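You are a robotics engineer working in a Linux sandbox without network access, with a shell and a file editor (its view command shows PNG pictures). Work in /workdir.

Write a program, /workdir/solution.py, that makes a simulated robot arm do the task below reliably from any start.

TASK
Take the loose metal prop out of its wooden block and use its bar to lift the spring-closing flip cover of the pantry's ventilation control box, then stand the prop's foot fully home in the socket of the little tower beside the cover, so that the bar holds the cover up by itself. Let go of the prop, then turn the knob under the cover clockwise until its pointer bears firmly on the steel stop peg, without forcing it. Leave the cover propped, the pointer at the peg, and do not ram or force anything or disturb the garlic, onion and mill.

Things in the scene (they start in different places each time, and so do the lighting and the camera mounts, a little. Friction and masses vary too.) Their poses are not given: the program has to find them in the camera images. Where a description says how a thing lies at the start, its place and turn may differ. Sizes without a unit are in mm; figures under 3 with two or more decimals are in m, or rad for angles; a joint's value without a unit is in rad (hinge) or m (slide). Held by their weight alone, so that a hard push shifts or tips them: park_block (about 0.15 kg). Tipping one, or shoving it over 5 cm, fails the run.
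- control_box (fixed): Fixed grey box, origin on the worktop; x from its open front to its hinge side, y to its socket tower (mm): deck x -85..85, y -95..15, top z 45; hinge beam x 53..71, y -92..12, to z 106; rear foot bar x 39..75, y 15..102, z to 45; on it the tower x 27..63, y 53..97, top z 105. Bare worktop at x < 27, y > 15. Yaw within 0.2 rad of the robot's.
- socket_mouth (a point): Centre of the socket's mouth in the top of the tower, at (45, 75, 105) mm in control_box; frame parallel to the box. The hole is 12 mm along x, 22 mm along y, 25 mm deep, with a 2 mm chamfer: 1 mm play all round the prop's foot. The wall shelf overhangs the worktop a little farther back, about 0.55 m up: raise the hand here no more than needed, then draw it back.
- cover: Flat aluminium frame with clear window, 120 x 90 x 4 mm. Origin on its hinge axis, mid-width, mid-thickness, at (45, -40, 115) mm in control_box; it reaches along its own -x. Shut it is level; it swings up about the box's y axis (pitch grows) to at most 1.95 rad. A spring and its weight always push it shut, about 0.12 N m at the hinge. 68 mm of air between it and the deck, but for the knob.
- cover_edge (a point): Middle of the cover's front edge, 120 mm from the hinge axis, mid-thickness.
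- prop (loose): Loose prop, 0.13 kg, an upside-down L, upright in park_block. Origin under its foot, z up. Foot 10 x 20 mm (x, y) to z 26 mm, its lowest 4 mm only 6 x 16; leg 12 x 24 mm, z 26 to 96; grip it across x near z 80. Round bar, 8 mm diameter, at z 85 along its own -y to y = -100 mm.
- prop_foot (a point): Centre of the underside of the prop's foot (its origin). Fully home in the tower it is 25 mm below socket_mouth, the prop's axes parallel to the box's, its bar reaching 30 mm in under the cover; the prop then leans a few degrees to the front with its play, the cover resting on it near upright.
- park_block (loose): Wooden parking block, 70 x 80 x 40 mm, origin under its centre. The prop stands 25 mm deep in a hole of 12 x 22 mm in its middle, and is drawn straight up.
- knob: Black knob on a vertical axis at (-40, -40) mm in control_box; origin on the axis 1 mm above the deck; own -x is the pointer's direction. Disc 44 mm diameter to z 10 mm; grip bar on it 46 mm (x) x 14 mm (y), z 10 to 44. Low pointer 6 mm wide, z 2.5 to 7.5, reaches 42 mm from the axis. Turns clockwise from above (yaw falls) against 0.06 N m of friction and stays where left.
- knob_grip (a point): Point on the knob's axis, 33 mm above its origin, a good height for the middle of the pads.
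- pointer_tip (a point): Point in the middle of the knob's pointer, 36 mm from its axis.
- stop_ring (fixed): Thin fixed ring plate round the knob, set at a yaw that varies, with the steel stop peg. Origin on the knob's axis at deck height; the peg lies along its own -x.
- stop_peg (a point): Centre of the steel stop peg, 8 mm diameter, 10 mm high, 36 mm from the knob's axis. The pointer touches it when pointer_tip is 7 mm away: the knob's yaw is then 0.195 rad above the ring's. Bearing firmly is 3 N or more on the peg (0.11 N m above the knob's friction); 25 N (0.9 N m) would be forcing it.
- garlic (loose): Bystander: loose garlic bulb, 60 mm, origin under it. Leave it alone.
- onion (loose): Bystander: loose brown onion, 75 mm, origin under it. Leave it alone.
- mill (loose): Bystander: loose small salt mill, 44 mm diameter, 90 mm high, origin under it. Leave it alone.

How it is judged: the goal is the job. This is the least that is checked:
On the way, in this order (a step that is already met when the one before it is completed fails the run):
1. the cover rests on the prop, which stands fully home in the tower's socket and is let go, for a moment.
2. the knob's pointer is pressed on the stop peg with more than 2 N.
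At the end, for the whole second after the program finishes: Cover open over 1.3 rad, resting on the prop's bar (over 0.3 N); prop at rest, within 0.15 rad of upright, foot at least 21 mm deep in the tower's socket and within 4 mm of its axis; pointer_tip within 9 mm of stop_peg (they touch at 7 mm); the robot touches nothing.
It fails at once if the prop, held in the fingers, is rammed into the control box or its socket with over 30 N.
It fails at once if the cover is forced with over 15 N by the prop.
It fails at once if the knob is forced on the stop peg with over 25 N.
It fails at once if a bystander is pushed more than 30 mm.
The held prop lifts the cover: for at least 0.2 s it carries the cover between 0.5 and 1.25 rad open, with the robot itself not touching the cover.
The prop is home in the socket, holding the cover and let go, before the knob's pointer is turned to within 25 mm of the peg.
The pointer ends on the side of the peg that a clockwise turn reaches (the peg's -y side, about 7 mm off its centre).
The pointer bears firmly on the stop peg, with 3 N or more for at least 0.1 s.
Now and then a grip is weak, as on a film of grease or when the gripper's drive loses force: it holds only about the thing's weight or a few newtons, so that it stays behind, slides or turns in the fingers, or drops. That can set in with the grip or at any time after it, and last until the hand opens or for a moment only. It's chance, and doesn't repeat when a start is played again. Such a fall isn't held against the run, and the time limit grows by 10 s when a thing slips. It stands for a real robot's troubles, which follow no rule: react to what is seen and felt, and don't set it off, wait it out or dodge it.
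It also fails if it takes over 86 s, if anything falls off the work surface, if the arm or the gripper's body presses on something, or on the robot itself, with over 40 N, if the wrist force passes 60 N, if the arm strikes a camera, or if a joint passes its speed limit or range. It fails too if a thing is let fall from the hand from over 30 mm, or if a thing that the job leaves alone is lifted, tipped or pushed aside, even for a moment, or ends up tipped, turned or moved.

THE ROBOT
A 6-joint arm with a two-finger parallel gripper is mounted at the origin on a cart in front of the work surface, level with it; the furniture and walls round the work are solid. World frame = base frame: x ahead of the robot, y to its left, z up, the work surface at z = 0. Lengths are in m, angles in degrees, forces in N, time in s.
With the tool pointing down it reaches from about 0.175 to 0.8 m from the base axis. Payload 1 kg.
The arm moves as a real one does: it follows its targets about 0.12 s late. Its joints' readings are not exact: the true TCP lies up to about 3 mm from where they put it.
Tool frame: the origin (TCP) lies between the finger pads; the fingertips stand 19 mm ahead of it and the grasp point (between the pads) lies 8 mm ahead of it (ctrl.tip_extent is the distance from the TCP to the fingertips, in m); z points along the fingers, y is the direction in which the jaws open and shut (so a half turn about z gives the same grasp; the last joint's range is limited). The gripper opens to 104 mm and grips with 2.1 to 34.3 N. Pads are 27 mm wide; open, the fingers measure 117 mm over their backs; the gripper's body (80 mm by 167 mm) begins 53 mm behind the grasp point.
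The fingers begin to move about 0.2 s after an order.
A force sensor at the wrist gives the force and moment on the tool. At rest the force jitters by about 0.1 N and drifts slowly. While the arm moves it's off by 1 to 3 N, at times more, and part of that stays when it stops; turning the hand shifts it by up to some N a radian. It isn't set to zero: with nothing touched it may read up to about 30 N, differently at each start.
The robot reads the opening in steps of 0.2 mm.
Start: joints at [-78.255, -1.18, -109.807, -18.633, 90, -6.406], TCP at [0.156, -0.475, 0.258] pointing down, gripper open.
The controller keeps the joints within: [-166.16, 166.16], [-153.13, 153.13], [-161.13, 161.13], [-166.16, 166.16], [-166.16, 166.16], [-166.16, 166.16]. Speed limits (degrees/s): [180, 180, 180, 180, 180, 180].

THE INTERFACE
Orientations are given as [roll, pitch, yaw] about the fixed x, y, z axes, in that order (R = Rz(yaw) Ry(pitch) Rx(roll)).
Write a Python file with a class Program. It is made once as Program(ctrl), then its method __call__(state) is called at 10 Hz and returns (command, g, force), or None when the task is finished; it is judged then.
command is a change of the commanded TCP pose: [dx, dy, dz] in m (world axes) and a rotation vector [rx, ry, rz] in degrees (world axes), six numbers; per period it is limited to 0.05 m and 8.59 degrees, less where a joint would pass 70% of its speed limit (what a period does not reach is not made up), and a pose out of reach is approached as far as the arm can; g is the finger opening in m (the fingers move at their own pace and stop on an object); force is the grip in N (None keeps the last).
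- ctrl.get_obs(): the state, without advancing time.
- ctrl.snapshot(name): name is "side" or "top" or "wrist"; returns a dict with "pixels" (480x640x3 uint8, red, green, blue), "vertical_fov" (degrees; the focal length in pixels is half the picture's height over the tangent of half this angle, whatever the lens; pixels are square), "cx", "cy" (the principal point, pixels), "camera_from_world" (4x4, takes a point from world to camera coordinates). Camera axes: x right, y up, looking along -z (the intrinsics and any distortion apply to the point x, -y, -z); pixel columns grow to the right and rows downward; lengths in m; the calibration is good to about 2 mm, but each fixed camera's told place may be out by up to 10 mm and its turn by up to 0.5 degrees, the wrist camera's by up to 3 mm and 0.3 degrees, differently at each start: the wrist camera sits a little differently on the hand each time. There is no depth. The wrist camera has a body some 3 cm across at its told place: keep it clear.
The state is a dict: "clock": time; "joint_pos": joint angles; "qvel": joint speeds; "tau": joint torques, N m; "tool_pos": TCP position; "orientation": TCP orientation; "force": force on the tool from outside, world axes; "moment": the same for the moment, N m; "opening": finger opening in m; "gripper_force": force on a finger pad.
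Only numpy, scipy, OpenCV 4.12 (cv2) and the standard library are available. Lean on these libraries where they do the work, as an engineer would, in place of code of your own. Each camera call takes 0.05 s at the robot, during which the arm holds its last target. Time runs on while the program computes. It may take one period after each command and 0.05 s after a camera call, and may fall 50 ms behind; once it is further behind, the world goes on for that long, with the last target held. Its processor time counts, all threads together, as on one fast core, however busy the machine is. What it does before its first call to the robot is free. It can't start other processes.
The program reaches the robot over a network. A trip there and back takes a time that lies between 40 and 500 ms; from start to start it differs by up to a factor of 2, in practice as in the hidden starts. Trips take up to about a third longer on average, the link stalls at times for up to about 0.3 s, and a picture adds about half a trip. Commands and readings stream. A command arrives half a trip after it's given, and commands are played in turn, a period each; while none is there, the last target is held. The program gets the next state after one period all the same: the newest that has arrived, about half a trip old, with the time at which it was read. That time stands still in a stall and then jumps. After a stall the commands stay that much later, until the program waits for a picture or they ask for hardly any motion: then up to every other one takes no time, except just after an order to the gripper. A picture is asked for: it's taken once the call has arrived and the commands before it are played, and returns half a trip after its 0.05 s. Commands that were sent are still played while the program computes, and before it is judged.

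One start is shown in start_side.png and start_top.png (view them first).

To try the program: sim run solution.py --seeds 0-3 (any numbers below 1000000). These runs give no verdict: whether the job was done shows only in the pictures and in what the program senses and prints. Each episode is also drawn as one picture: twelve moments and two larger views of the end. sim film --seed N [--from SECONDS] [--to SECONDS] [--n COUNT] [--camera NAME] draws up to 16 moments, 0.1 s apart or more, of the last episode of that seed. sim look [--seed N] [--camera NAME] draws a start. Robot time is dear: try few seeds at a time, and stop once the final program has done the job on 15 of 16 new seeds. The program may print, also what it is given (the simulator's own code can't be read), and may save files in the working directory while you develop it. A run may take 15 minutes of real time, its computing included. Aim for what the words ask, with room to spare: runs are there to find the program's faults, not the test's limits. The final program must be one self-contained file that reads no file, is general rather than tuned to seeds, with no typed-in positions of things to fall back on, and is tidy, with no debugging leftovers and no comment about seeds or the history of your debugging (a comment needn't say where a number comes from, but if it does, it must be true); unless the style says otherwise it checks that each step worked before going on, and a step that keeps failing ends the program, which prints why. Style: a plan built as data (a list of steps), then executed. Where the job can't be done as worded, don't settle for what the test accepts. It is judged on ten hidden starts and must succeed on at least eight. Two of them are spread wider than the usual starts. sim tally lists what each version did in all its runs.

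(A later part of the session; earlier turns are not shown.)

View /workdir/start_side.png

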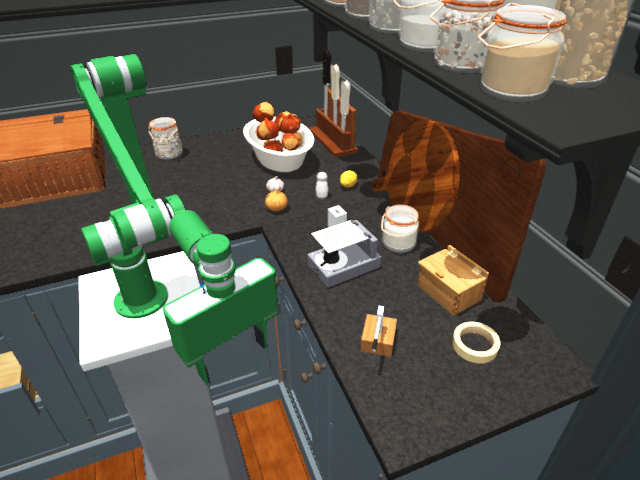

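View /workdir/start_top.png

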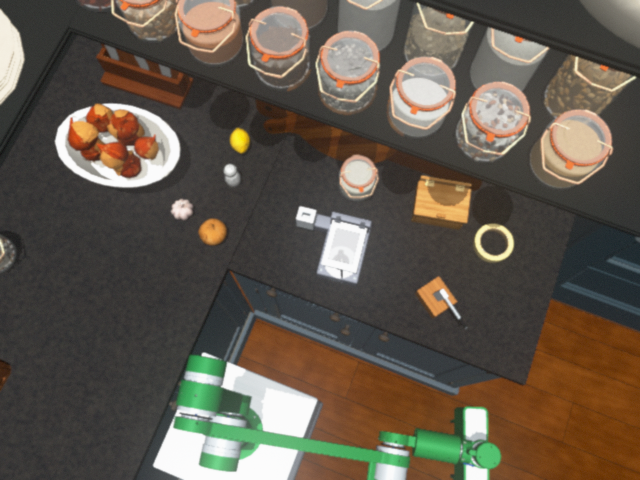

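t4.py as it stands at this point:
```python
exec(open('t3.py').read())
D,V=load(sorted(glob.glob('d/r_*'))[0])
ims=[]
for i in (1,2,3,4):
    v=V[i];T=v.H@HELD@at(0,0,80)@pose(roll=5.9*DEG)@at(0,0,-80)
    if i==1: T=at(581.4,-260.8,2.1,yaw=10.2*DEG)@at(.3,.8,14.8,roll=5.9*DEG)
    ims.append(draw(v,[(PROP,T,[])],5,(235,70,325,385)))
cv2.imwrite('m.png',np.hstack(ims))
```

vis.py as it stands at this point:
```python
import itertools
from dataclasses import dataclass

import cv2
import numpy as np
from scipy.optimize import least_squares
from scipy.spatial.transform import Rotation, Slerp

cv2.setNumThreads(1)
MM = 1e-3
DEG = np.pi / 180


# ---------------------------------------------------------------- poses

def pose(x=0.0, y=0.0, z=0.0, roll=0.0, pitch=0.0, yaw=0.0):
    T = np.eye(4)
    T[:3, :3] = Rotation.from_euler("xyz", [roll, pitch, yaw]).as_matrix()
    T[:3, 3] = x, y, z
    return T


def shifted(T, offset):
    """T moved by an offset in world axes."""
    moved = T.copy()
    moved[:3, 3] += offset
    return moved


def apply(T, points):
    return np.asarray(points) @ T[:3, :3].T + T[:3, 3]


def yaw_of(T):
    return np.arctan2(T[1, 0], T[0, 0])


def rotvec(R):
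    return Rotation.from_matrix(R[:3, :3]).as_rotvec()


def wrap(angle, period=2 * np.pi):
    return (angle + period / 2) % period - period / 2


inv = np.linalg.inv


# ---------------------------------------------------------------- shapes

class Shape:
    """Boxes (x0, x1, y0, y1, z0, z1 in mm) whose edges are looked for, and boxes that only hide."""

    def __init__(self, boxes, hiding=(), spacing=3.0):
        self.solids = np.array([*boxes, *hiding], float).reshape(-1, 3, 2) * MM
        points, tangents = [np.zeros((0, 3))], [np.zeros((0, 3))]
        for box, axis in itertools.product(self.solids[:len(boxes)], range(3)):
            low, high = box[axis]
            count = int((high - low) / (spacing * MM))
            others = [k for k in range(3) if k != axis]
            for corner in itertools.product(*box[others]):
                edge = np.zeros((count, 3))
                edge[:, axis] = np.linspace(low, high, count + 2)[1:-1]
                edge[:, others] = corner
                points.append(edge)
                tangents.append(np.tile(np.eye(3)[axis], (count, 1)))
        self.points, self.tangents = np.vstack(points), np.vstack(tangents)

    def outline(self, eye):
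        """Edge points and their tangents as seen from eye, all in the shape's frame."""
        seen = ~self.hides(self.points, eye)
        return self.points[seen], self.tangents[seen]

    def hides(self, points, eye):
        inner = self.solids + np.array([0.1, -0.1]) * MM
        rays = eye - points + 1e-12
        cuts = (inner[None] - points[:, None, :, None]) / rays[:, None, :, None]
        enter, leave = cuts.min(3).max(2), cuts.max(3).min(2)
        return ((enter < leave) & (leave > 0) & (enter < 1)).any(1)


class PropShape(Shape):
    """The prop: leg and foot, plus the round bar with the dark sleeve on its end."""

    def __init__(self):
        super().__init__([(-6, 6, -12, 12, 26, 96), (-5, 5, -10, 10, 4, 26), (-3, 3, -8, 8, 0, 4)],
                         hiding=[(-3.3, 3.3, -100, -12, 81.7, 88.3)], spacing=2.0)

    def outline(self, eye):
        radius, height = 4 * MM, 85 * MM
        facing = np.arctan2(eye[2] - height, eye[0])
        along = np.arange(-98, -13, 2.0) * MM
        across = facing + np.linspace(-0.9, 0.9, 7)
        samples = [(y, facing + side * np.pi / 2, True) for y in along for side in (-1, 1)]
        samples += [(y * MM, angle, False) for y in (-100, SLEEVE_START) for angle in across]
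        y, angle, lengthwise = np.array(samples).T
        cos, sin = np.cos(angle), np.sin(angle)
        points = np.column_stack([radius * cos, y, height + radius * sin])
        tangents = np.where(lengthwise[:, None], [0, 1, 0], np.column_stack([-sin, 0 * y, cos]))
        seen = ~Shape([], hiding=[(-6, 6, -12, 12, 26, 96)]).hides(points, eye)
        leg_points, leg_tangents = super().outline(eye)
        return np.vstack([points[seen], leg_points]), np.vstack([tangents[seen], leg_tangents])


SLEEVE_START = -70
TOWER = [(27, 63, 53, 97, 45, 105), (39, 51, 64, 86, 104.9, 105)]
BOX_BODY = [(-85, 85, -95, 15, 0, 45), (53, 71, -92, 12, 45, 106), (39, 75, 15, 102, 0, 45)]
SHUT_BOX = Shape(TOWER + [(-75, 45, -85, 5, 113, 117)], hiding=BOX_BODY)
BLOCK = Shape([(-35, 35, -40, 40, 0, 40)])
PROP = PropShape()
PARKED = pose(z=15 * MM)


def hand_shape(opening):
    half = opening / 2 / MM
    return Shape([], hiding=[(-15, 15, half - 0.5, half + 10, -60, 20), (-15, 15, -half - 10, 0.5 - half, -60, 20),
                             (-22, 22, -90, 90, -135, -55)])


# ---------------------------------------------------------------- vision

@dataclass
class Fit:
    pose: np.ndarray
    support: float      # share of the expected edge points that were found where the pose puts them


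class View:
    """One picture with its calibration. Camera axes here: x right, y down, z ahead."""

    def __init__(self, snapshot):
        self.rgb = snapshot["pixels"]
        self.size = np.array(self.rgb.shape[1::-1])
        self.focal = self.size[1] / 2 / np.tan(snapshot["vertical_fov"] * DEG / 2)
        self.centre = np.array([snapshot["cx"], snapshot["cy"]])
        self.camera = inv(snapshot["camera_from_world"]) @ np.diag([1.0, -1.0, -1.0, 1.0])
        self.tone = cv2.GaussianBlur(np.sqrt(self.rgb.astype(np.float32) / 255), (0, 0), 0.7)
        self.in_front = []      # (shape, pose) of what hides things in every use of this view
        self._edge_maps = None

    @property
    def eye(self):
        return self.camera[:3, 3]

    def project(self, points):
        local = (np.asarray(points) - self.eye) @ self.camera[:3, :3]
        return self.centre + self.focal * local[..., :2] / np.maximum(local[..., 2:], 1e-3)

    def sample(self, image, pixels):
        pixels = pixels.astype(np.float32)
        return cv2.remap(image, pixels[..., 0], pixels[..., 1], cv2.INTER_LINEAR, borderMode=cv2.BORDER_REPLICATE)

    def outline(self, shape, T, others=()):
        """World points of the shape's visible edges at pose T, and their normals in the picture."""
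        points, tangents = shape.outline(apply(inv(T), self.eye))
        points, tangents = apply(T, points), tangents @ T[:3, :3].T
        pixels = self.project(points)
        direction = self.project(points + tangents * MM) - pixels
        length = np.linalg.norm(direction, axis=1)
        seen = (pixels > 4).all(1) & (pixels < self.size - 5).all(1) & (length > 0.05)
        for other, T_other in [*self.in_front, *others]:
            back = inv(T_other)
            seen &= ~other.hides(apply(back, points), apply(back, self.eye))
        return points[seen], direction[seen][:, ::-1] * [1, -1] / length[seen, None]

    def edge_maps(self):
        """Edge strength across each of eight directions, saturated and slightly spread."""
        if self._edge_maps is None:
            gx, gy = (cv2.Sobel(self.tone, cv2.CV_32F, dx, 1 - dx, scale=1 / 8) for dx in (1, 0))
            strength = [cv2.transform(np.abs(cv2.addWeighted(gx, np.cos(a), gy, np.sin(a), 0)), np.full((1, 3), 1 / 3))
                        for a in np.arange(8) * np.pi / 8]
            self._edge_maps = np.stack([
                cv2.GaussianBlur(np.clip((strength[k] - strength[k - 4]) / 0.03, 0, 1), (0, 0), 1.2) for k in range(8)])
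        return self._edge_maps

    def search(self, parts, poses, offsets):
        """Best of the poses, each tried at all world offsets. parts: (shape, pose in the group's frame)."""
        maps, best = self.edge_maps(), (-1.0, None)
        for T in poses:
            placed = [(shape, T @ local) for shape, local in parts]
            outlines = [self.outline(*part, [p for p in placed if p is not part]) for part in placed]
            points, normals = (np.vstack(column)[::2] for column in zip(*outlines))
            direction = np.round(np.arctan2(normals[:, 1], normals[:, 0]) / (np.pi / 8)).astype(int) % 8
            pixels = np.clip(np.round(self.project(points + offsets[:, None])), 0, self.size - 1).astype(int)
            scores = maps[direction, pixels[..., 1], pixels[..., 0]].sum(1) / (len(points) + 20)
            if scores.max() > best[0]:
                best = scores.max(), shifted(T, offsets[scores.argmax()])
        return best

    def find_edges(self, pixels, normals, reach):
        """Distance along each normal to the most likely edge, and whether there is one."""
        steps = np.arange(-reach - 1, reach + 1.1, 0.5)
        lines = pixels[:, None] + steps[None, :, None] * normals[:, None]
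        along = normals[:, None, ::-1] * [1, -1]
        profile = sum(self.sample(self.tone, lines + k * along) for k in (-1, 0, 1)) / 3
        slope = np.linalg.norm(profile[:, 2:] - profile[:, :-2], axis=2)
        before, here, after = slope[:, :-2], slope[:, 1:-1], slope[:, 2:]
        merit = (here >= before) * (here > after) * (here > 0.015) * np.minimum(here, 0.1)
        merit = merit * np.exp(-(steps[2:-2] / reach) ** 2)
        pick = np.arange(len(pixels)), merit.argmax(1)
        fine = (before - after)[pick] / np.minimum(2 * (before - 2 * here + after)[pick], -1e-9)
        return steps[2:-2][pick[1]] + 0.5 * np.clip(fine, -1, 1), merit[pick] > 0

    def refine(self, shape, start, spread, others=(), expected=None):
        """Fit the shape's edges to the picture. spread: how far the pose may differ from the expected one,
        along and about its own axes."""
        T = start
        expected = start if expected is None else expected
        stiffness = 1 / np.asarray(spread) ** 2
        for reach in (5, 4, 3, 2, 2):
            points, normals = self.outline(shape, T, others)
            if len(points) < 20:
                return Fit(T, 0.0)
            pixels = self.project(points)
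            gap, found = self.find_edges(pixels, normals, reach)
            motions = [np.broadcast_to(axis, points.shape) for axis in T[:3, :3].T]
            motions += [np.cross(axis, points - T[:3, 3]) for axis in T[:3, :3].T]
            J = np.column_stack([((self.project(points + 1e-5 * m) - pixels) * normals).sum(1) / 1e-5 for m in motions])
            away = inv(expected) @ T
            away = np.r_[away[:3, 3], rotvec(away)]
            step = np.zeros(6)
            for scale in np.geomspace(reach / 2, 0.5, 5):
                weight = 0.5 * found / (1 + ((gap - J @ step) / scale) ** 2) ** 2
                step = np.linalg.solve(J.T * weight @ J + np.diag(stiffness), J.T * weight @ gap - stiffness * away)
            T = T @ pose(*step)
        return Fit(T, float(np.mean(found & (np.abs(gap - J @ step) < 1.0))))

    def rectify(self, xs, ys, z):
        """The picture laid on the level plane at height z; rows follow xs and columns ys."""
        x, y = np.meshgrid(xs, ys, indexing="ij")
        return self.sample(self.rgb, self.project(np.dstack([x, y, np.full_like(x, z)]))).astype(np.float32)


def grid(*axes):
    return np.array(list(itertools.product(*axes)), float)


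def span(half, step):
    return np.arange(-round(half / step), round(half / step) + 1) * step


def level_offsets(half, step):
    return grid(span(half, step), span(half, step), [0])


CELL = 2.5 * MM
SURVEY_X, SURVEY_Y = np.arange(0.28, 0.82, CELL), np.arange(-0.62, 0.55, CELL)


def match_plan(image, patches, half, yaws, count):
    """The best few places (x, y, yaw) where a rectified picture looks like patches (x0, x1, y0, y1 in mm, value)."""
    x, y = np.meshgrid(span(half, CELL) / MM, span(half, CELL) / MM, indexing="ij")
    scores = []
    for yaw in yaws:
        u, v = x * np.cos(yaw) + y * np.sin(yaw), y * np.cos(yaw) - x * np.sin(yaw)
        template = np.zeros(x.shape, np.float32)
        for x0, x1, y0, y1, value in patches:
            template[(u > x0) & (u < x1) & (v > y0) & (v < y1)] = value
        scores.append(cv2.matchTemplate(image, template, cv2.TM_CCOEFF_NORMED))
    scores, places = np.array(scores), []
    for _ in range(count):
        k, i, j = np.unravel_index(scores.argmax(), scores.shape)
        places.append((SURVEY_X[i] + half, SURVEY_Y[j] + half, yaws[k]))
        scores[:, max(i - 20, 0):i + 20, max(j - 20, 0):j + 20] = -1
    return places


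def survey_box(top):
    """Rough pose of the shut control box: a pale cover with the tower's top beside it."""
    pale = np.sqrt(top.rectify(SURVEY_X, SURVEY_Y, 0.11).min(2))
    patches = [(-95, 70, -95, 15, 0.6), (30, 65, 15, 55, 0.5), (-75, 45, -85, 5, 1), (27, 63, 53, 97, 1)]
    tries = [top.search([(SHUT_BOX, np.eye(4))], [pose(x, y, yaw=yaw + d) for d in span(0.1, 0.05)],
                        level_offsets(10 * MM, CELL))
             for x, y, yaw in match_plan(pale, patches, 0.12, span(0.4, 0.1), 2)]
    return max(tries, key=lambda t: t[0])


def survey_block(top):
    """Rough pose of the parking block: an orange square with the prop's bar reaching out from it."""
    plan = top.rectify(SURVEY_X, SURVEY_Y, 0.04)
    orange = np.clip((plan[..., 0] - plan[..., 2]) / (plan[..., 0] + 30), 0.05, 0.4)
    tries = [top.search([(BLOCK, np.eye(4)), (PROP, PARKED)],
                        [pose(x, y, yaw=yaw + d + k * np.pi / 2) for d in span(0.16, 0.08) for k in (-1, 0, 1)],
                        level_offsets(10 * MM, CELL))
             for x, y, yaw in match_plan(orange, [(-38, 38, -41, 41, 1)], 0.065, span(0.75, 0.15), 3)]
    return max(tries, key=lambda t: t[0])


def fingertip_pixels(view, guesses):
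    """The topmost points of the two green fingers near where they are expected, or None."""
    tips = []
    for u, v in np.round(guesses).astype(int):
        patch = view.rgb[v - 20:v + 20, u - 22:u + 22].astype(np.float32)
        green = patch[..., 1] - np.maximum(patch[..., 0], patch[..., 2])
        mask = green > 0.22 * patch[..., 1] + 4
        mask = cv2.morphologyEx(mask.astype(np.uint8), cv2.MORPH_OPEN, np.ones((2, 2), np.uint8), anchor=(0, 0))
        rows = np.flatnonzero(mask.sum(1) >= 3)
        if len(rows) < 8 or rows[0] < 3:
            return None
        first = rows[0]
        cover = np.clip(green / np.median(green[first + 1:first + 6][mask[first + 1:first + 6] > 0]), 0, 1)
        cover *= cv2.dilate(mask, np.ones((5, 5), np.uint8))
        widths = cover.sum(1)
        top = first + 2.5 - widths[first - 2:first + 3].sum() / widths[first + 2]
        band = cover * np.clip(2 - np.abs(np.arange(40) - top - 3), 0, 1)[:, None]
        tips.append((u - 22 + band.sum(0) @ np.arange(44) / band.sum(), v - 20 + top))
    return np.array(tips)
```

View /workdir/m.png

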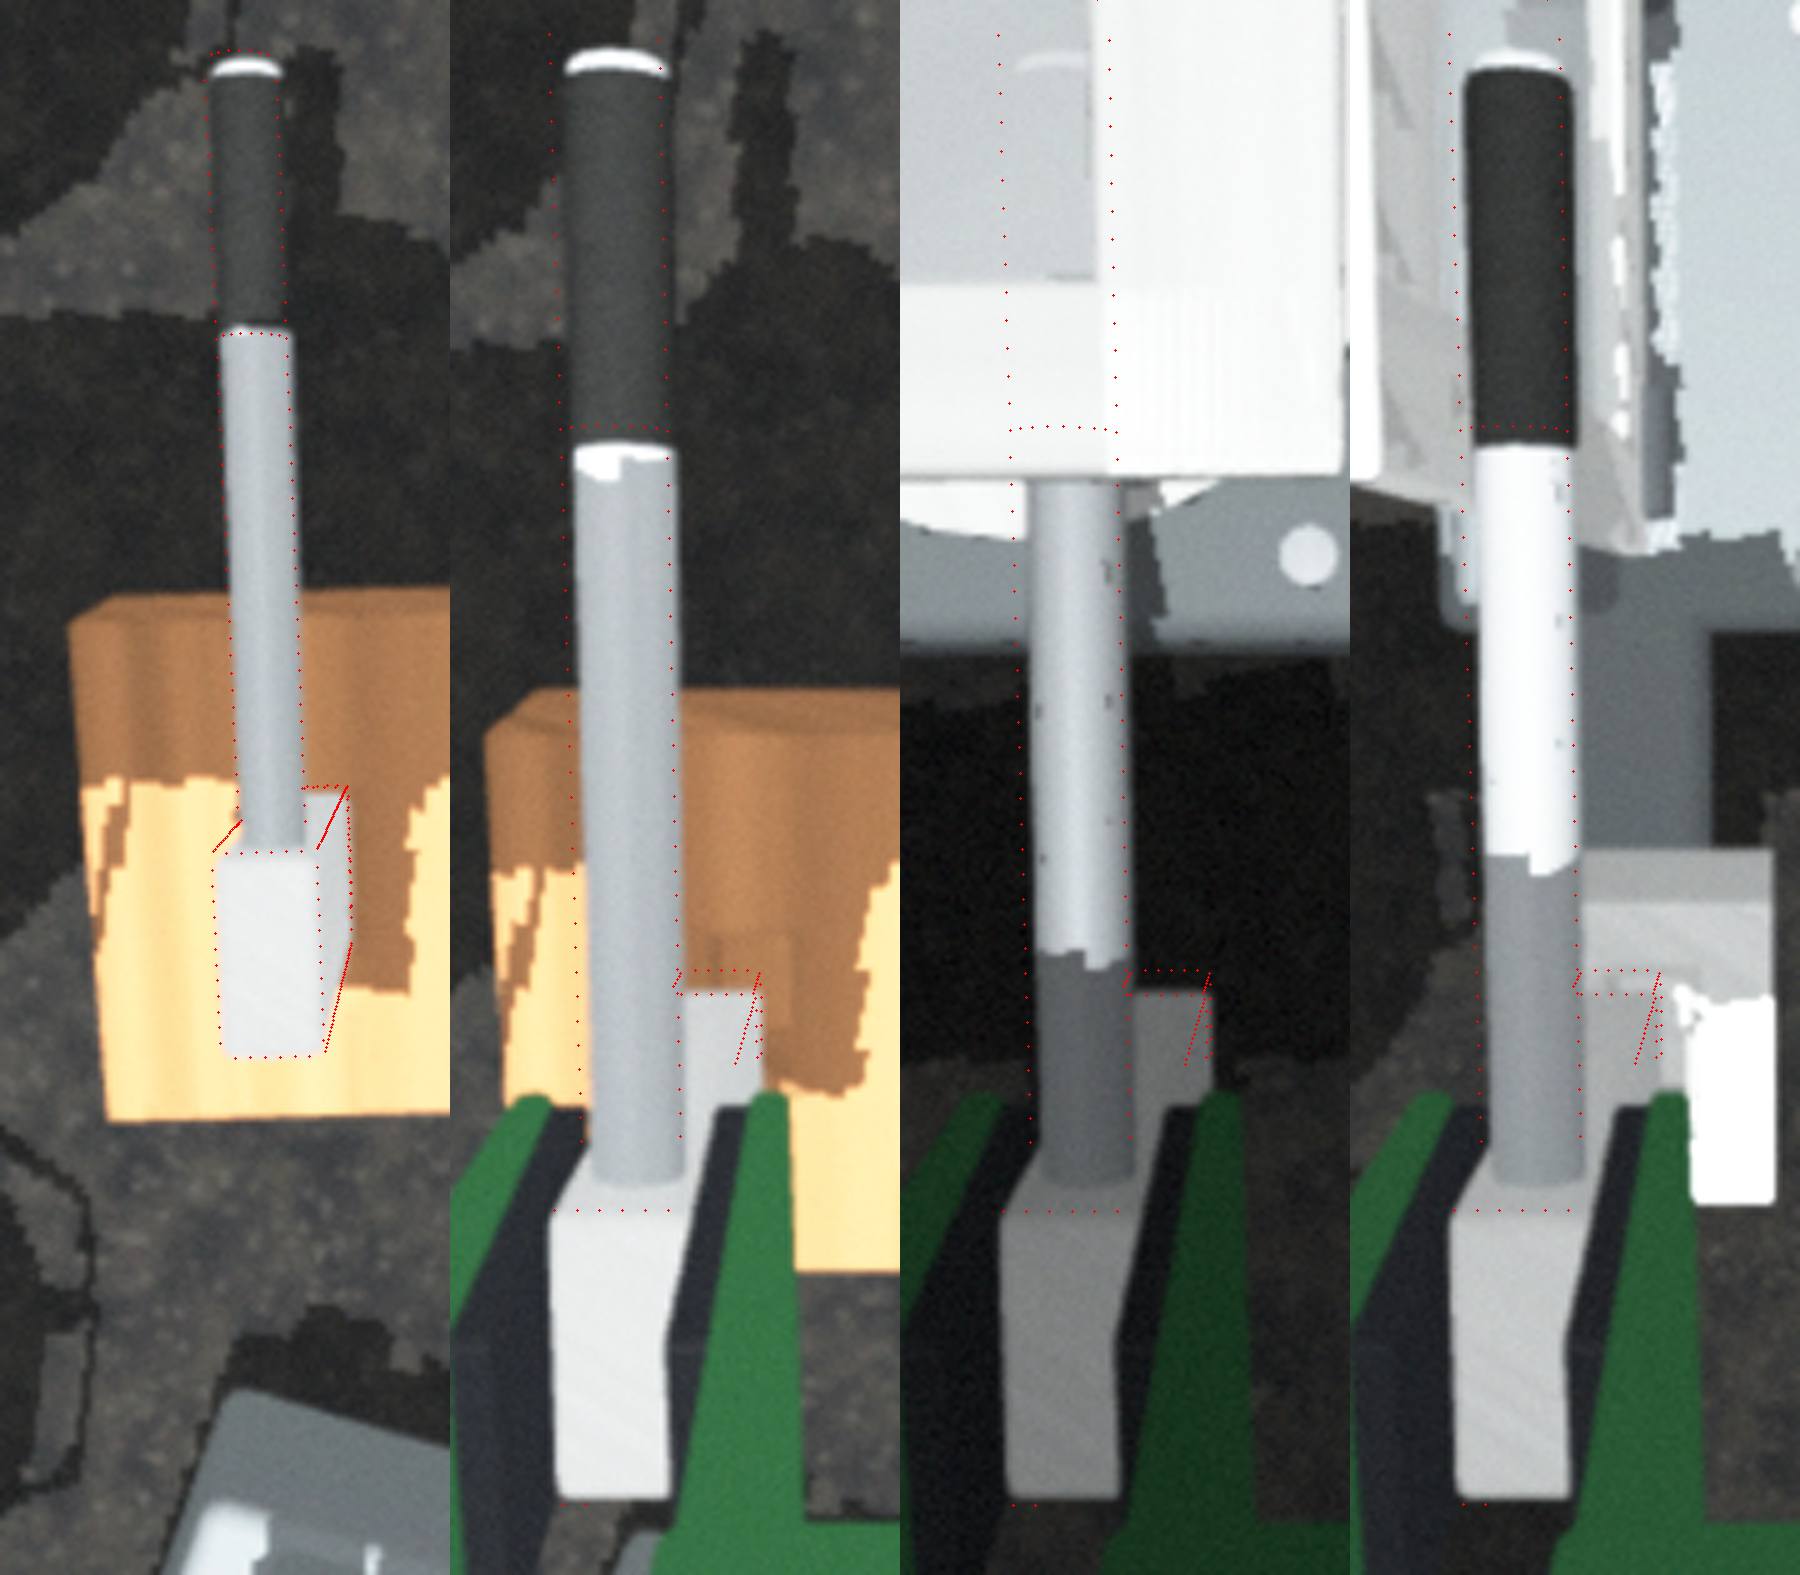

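```bash
cd /workdir; cat > t5.py <<'E'
exec(open('t3.py').read())
data=[[pickle.load(open('d/p1.pkl','rb'))[1][i] for i in (0,1,4,5)]]+[[pickle.load(open(f,'rb'))[1][i] for i in (1,3)] for f in sorted(glob.glob('d/p2_*'))]
Ks=[(581,-260,10.1),(500.7,-247.8,17.2),(582.2,-256.6,-1.2),(512.3,-257,-8.8),(432,-156.5,3.7)]
SLEEVE_START=-70
ims=[]
for sh,k in zip(data,Ks):
  for d,st,_ in sh:
    v=View(d);H=tool(st);v.camera=shifted(v.camera,H[:3,:3]@mount_error(v,H,st['opening']));v.in_front=[(hand_shape(st['opening']),H)]
    K=at(k[0],k[1],0,yaw=k[2]*DEG)
    sc,T=v.search([(BLOCK,np.eye(4))],[K],level_offsets(.006,.001))
    K=v.refine(BLOCK,T,[.01,.01,.002,.003,.003,.1],[(PROP,T@PARKED)]).pose
    sc,T=v.search([(PROP,np.eye(4))],[K@PARKED@pose(roll=r,pitch=p) for r in np.arange(-.03,.15,.02) for p in span(.04,.02)],level_offsets(.001,.001))
    f=v.refine(PROP,T,[.001,.001,.001,.05,.05,.05],[(BLOCK,K)]);P=f.pose
    e=apply(inv(P),v.eye);a=np.arctan2(e[2]-.085,e[0]);ys=np.arange(-106,-60,.1)
    pts=np.column_stack([0*ys+4*np.cos(a),ys,0*ys+85+4*np.sin(a)])*MM
    pr=v.sample(v.tone,v.project(apply(P,pts))[None])[0].mean(1);g=np.gradient(pr)
    m=ys<-90
    print(show(K)[2],show(inv(K)@P),round(f.support,2),'cap',ys[m][g[m].argmax()].round(1),ys[m][g[m].argmin()].round(1),'sleeve',ys[~m][g[~m].argmax()].round(1),(e*1000).round())
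    c=v.project(apply(P,[0,-.04,.07])).astype(int);x0=min(max(c[0]-100,0),440);y0=max(c[1]-110,0)
    ims.append(draw(v,[(PROP,P,[(BLOCK,K)])],3,(x0,y0,x0+200,y0+220)))
cv2.imwrite('m.png',np.vstack([np.hstack([ims[i] for i in r]) for r in ((0,2,4),(6,10,11))]))
E
python3 t5.py
```

View /workdir/m.png

```text
2.3 [-1.1  1.6 14.9  5.9  1.2 -0.1] 0.81 cap -100.1 -98.2 sleeve -71.6 [-114.   -3.  309.]
2.0 [ 0.2  0.6 15.3  6.4 -0.1  0.1] 0.51 cap -98.6 -96.7 sleeve -70.0 [-41. -39. 266.]
0.5 [ 0.9 -0.8 14.6  5.  -0.1 -0.5] 0.94 cap -97.6 -105.5 sleeve -85.8 [-103.  219.  311.]
-0.2 [ 0.7  0.5 14.7  5.8 -0.1  0.5] 0.9 cap -101.4 -101.6 sleeve -71.8 [-187.  243.  226.]
3.2 [ 1.8  1.6 14.6  5.9 -1.3 -0.4] 0.81 cap -99.6 -98.1 sleeve -71.6 [-28.  -5. 312.]
0.8 [ 0.  -0.8 14.9  4.7 -0.6  1.8] 0.73 cap -91.7 -102.5 sleeve -61.0 [-42. 223. 264.]
1.5 [-1.4  1.3 15.1  5.4  2.2 -0.7] 0.78 cap -99.9 -98.3 sleeve -72.1 [-112.  -10.  310.]
1.1 [ 1.5 -0.5 14.8  4.7 -0.7  0.9] 0.85 cap -102.6 -106.0 sleeve -88.2 [-190.  210.  268.]
3.1 [ 0.4  0.8 15.1  5.3 -0.6 -0.1] 0.75 cap -99.3 -97.1 sleeve -71.1 [-25. -11. 311.]
0.3 [ 0.9 -0.2 14.9  5.1 -1.   3. ] 0.81 cap -105.5 -97.4 sleeve -67.3 [-136.  196.  265.]
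1.5 [-0.1  0.9 15.1  5.6 -0.5  0.7] 0.6 cap -100.2 -98.2 sleeve -71.5 [  39. -108.  325.]
1.0 [-0.5  0.1 15.1  5.1  0.8 -0.3] 0.74 cap -97.6 -96.3 sleeve -69.8 [-41. 111. 272.]
```

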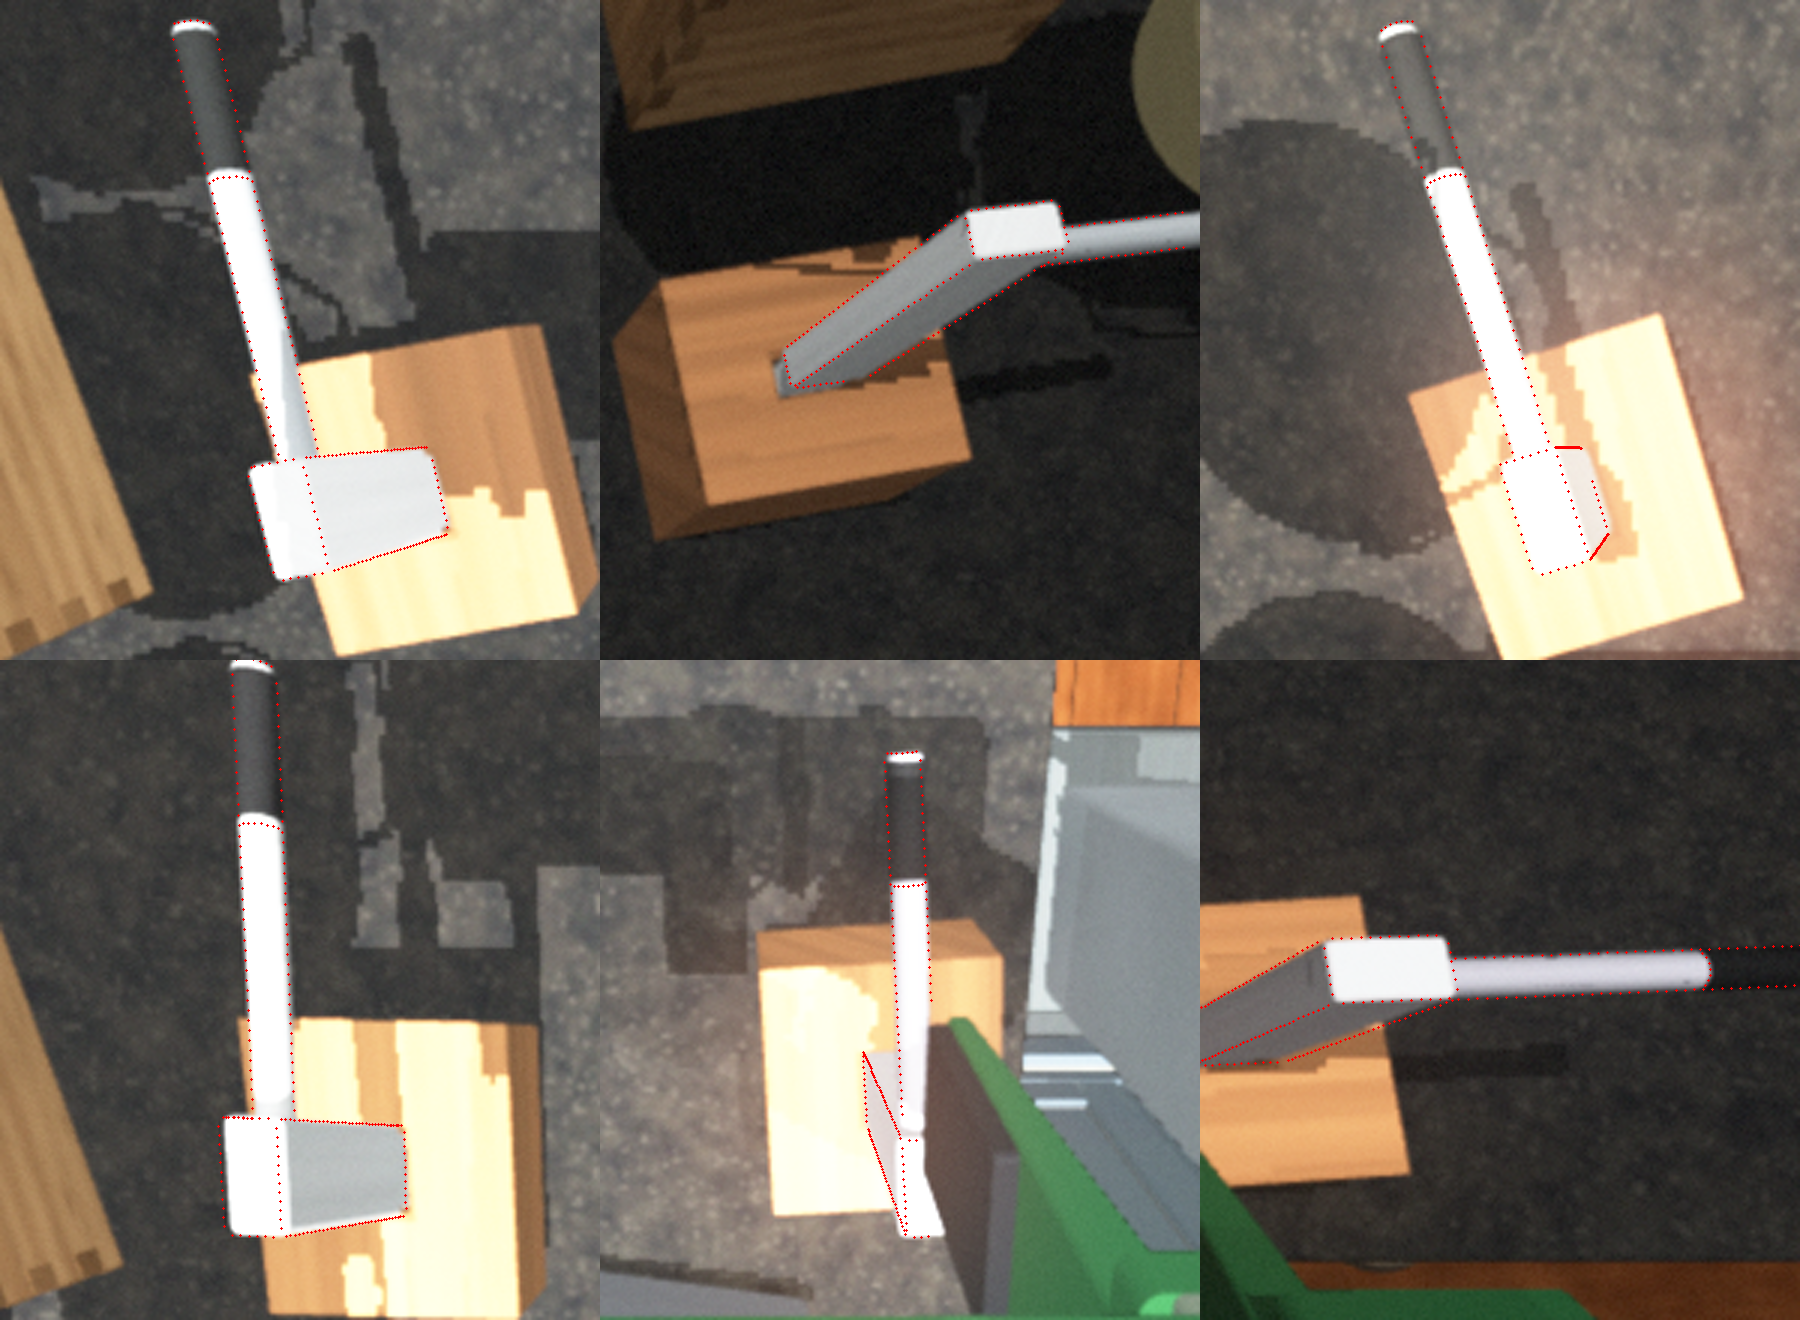

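```bash
cd /workdir; python3 - <<'E'
s=open('vis.py').read()
s=s.replace("super().__init__([(-6, 6, -12, 12, 26, 96), (-5","super().__init__([(-5.8, 5.8, -11.8, 11.8, 26.2, 95.8), (-5")
s=s.replace("for y in (-100, SLEEVE_START) for angle","for y in (-100, -98.5, -71.2) for angle").replace("SLEEVE_START = -70\n","")
s=s.replace("np.arange(-98, -13, 2.0)","np.arange(-97, -13, 3.0)").replace("np.linspace(-0.9, 0.9, 7)","np.linspace(-0.8, 0.8, 7)")
s=s.replace("""[(-15, 15, half - 0.5, half + 10, -60, 20), (-15, 15, -half - 10, 0.5 - half, -60, 20),
                             (-22, 22, -90, 90, -135, -55)]""","""[(-14, 14, half + 0.5, half + 10, -60, 20), (-14, 14, -half - 10, -half - 0.5, -60, 20),
                             (-22, 16, -90, 90, -135, -60)]""")
s=s.replace("""& (length > 0.05)
""","""
        # Thin out foreshortened edges, so that every edge counts by its length in the picture.
        stretch = length * np.linalg.norm(points - self.eye, axis=1) / (self.focal * MM)
        seen &= np.diff(np.floor(np.cumsum(np.minimum(1.3 * stretch, 1))), prepend=0) > 0
""").replace("all(1) \n","all(1)\n")
open('vis.py','w').write(s)
E
cat > t4.py <<'E'
exec(open('t3.py').read())
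D,V=load(sorted(glob.glob('d/r_*'))[0])
ims=[]
for i in (2,4,5):
    v=V[i];N=v.H@HELD
    for r0 in (3,5,7,9):
        T=N@at(0,0,80)@pose(roll=r0*DEG)@at(0,0,-80)
        sc,T=v.search([(PROP,np.eye(4))],[T],grid(span(.001,.0005),span(.006,.0005),span(.008,.0005))@N[:3,:3].T)
        f=v.refine(PROP,T,[.001,.005,.005,.1,.01,.01]);T=f.pose
        print(i,round(sc,2),round(f.support,2),show(at(0,0,-80)@inv(N)@T@at(0,0,80)),show(inv(N)@T)[:3])
    ims.append(draw(v,[(PROP,T,[])],5,(235,70,325,385)))
cv2.imwrite('m.png',np.hstack(ims))
E
python3 t4.py
```

View /workdir/m.png

```text
2 0.49 0.77 [ 0.3  3.5 -5.8  3.4  0.  -0.5] [ 0.3  8.3 -5.7]
2 0.53 0.83 [-0.   2.7 -4.   7.  -0.1  0. ] [ 0.1 12.4 -3.4]
2 0.56 0.83 [-0.   2.7 -3.9  7.  -0.1  0. ] [ 0.1 12.5 -3.3]
2 0.52 0.83 [-0.   2.7 -3.9  7.  -0.1  0. ] [ 0.1 12.5 -3.3]
4 0.48 0.76 [ 0.4  3.  -6.3  4.5  0.  -0.4] [ 0.4  9.3 -6.1]
4 0.53 0.87 [-0.   2.7 -3.9  7.  -0.2  0. ] [ 0.2 12.4 -3.3]
4 0.54 0.87 [-0.   2.7 -3.8  7.  -0.2  0. ] [ 0.2 12.4 -3.2]
4 0.53 0.87 [-0.   2.7 -3.8  7.  -0.2  0. ] [ 0.2 12.5 -3.2]
5 0.47 0.72 [ 0.4  3.1 -6.5  4.1  0.3 -0.5] [ 0.   8.8 -6.3]
5 0.52 0.72 [ 0.4  3.1 -6.5  4.2  0.3 -0.5] [ 0.   8.9 -6.3]
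5 0.53 0.8 [-0.1  2.7 -3.6  7.   0.1  0. ] [-0.2 12.4 -3. ]
5 0.52 0.8 [-0.1  2.7 -3.6  7.   0.1  0. ] [-0.2 12.4 -3. ]
```

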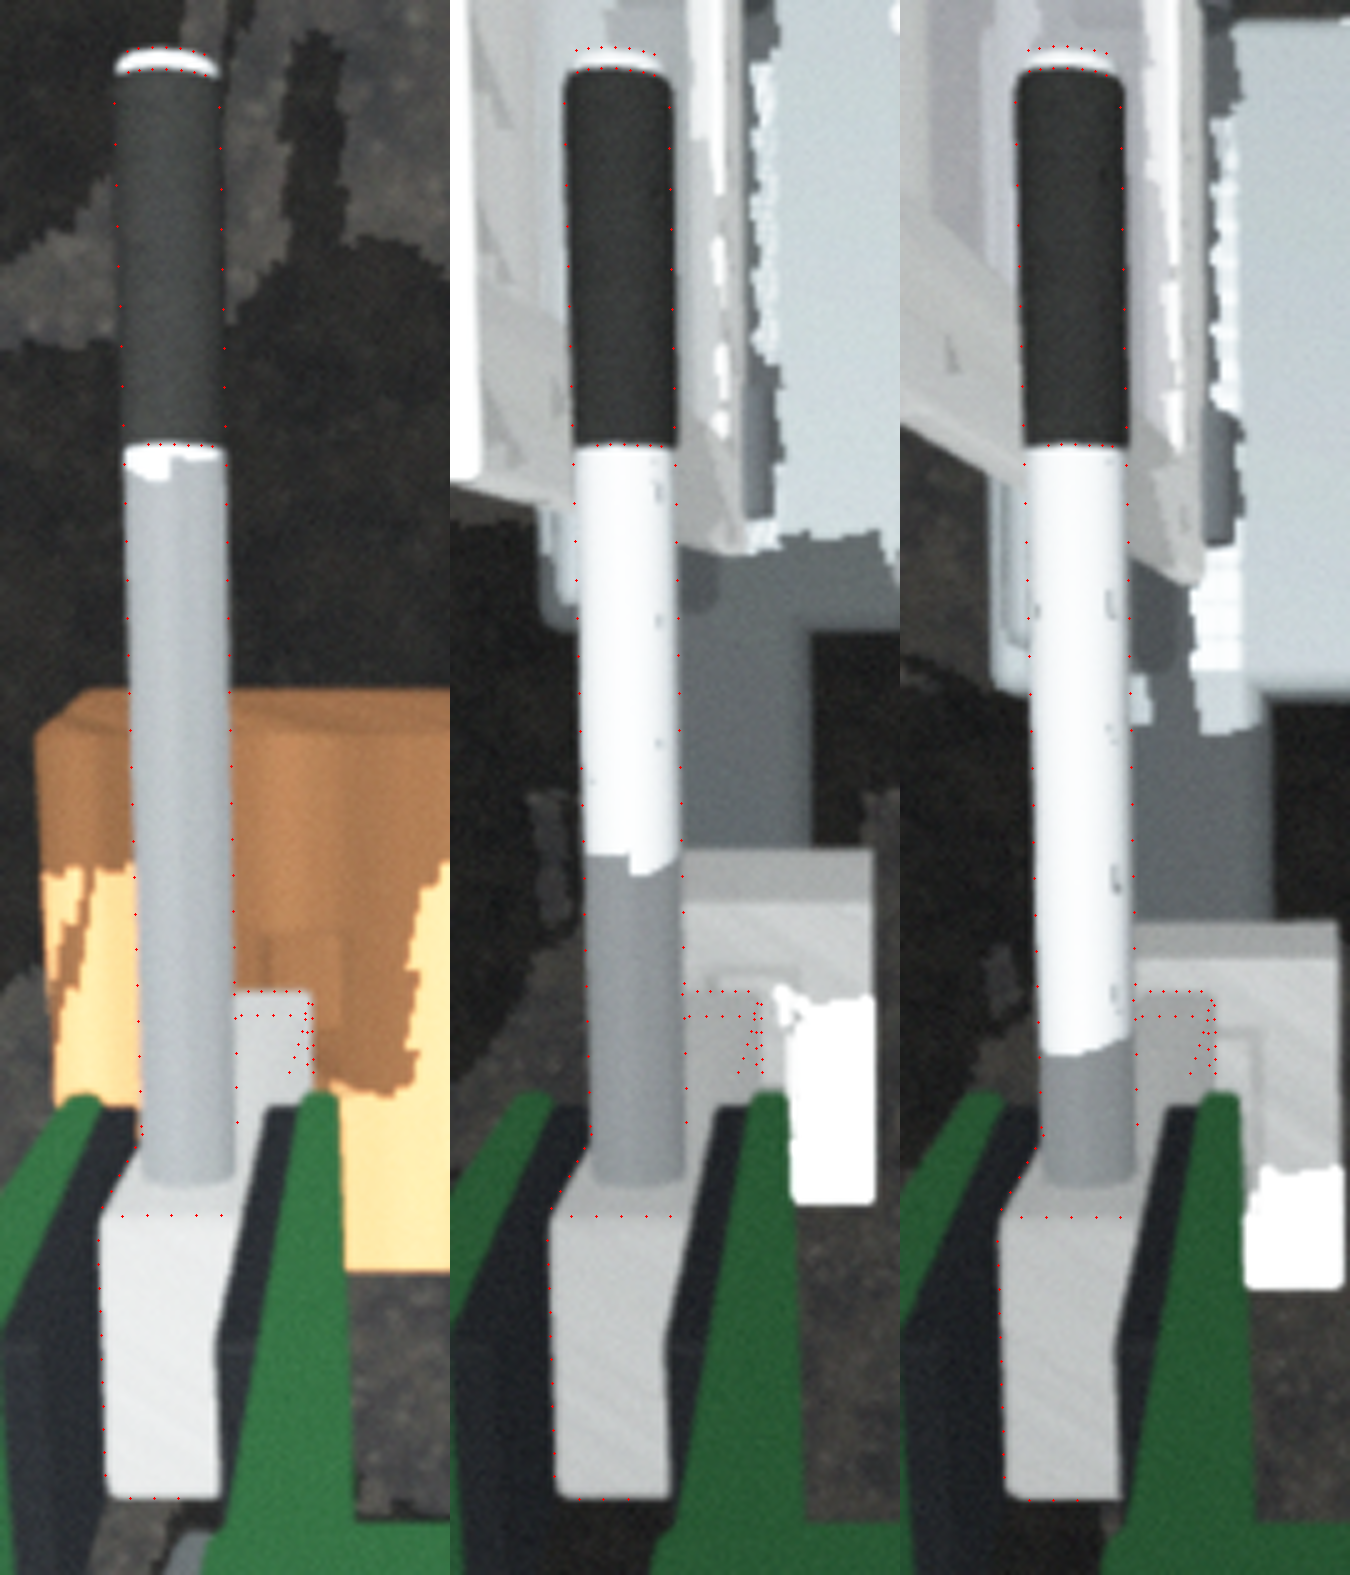

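```bash
cd /workdir; cat > t4.py <<'E'
exec(open('t3.py').read())
D,V=load(sorted(glob.glob('d/r_*'))[0])
cv2.imwrite('m.png',np.hstack([draw(V[4],[],6,(330,55,470,205)),draw(V[5],[],6,(335,65,475,215))]))
for st,T,w in D['log'][55:95]: print(round(st['clock'],2),show(T)[:3],(st['tool_pos']*1000).round(1),round(st['opening']*1000,1),round(st['gripper_force'],1),w)
E
python3 t4.py
```

View /workdir/m.png

```text
6.45 [ 583.  -268.   104.4] [ 582.7 -270.9  115.6] 44.9 0.0 [  8.27   16.527 -27.335   0.6    -0.028   0.165]
6.55 [ 583.  -268.   104.4] [ 582.9 -270.6  110.8] 44.9 0.0 [  7.56   15.507 -27.364   0.597  -0.016   0.161]
6.64 [ 583.  -268.   104.4] [ 583.1 -270.3  108.7] 44.9 0.0 [  8.49   16.091 -26.869   0.601  -0.026   0.171]
6.74 [ 583.  -268.   104.4] [ 583.3 -270.2  108.2] 44.9 0.0 [  8.31   16.515 -27.04    0.604  -0.027   0.169]
6.85 [ 583.  -268.   104.4] [ 583.4 -270.1  108.1] 44.9 0.0 [  8.464  16.396 -26.969   0.605  -0.013   0.163]
6.95 [ 583.  -268.   104.4] [ 583.4 -270.1  108.1] 44.9 0.0 [  8.099  16.563 -26.88    0.601  -0.018   0.169]
7.05 [ 583.  -268.   104.4] [ 583.3 -270.   108. ] 44.9 0.0 [-0.038 -0.143 -0.055  0.001  0.003  0.002]
7.15 [ 583.  -268.   104.4] [ 583.3 -270.   108. ] 44.9 0.0 [-0.227  0.075 -0.2    0.005 -0.004  0.004]
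7.25 [ 583.  -268.   104.4] [ 583.3 -270.   107.9] 44.9 0.0 [-0.182  0.083 -0.313 -0.    -0.002  0.003]
7.34 [ 583.  -268.   104.4] [ 583.3 -270.   107.9] 41.7 0.0 [ 0.006 -0.041 -0.218 -0.003  0.003 -0.002]
7.43 [ 583.  -268.   104.4] [ 583.3 -270.   107.9] 20.7 0.0 [ 0.005  0.048 -0.129 -0.003 -0.004 -0.001]
7.55 [ 583.  -268.   104.4] [ 583.3 -270.   107.9] 11.8 30.0 [ 0.454  0.076  0.151 -0.016 -0.06   0.011]
7.64 [ 583.  -268.   104.9] [ 583.3 -270.   107.9] 11.8 30.0 [ 0.591  0.138  0.01  -0.009 -0.07   0.005]
7.75 [ 583.  -268.   106.5] [ 583.3 -270.   107.9] 11.8 30.0 [ 0.418  0.105 -0.189 -0.016 -0.068  0.   ]
7.85 [ 583.  -268.   109.9] [ 583.3 -270.   107.9] 11.8 30.0 [ 0.458  0.006 -0.149 -0.026 -0.064  0.006]
7.95 [ 583.  -268.   114.4] [ 583.2 -270.   107.9] 11.8 30.0 [ 1.177 -0.34   0.68  -0.144 -0.261  0.   ]
8.05 [ 583.  -268.   119.4] [ 581.8 -269.7  108.1] 11.8 30.0 [ 0.444  0.203 -2.429 -0.043 -0.084 -0.001]
8.14 [ 583.  -268.   124.4] [ 581.4 -269.4  110.8] 11.8 30.0 [-0.67  -0.739 -1.742 -0.054 -0.016  0.003]
8.24 [ 583.  -268.   129.4] [ 582.3 -269.5  116.9] 11.8 30.0 [ 0.204 -0.2   -1.098 -0.018 -0.004 -0.009]
8.34 [ 583.  -268.   134.4] [ 582.5 -269.8  122.8] 11.8 30.0 [-0.643 -0.912 -0.53  -0.016  0.067 -0.004]
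8.45 [ 583. -268.  139.] [ 582.8 -269.9  128.8] 11.8 30.0 [-0.983 -0.335 -1.215 -0.022  0.067 -0.001]
8.55 [ 583.  -268.   142.4] [ 583.4 -269.6  134.4] 11.8 30.0 [ 0.182 -0.421 -1.793  0.001 -0.011  0.007]
8.64 [ 583. -268.  144.] [ 583.6 -269.4  139. ] 11.8 30.0 [-0.126 -1.363 -1.685  0.    -0.003 -0.002]
8.75 [ 583.  -268.   144.4] [ 583.6 -269.6  143.5] 11.8 30.0 [ 0.839  0.097 -1.478  0.007 -0.009  0.005]
8.85 [ 583.  -268.   144.4] [ 583.6 -269.6  146.2] 11.8 30.0 [-0.308  0.085 -1.883 -0.007 -0.002 -0.   ]
8.93 [ 583.  -268.   144.4] [ 583.5 -269.6  147.3] 11.8 30.0 [-0.56  -0.264 -1.443 -0.003 -0.006  0.003]
9.05 [ 583.  -268.   146.5] [ 583.4 -269.7  147.7] 11.8 30.0 [-0.282 -0.556 -1.476 -0.01  -0.001 -0.002]
9.37 [ 583.  -268.   154.8] [ 583.4 -269.7  147.8] 11.8 30.0 [ 0.136 -0.556 -1.613 -0.014 -0.001 -0.004]
9.45 [ 583.  -268.   171.3] [ 583.3 -269.7  148.4] 11.8 30.0 [-0.103 -0.395 -1.509 -0.02  -0.005 -0.004]
9.56 [ 583.  -268.   194.1] [ 583.1 -269.6  152.4] 11.8 30.0 [ 0.272 -0.265 -2.118 -0.005  0.021 -0.006]
9.67 [ 583.  -268.   218.9] [ 583.1 -269.5  160.7] 11.8 30.0 [ 0.31  -1.048 -1.305 -0.01  -0.003 -0.01 ]
9.77 [ 579.3 -260.1  235. ] [ 583.1 -269.7  175.9] 11.8 30.0 [-0.308  0.516 -1.979 -0.004  0.005 -0.004]
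9.86 [ 569.  -237.6  235.2] [ 583.5 -270.   196. ] 11.8 30.0 [-1.005 -0.788 -1.857 -0.007 -0.001  0.005]
9.97 [ 558.6 -215.   235.3] [ 582.5 -269.6  221.4] 11.8 30.0 [-2.029  0.362 -2.479 -0.037 -0.034 -0.005]
10.07 [ 548.3 -192.5  235.5] [ 578.6 -261.2  237.7] 11.8 30.0 [ 0.876 -0.232 -1.55  -0.101 -0.056  0.004]
10.17 [ 537.9 -169.9  235.6] [ 569.7 -241.4  241.4] 11.8 30.0 [-0.666  1.524 -2.159  0.023 -0.014  0.008]
10.26 [ 527.6 -147.4  235.8] [ 560.7 -220.3  241.5] 11.8 30.0 [-1.879  0.329 -2.988  0.066 -0.02   0.006]
10.36 [ 517.2 -124.9  235.9] [ 550.6 -197.3  241.7] 11.8 30.0 [ 0.334 -1.789 -2.067  0.064 -0.018  0.015]
10.46 [ 506.8 -102.3  236. ] [ 540.5 -174.2  241.9] 11.8 30.0 [ 0.71   0.041 -2.953  0.101 -0.011  0.029]
10.56 [496.5 -79.8 236.2] [ 530.3 -151.   242. ] 11.8 30.0 [ 1.327 -0.659 -1.446  0.124 -0.025  0.026]
```

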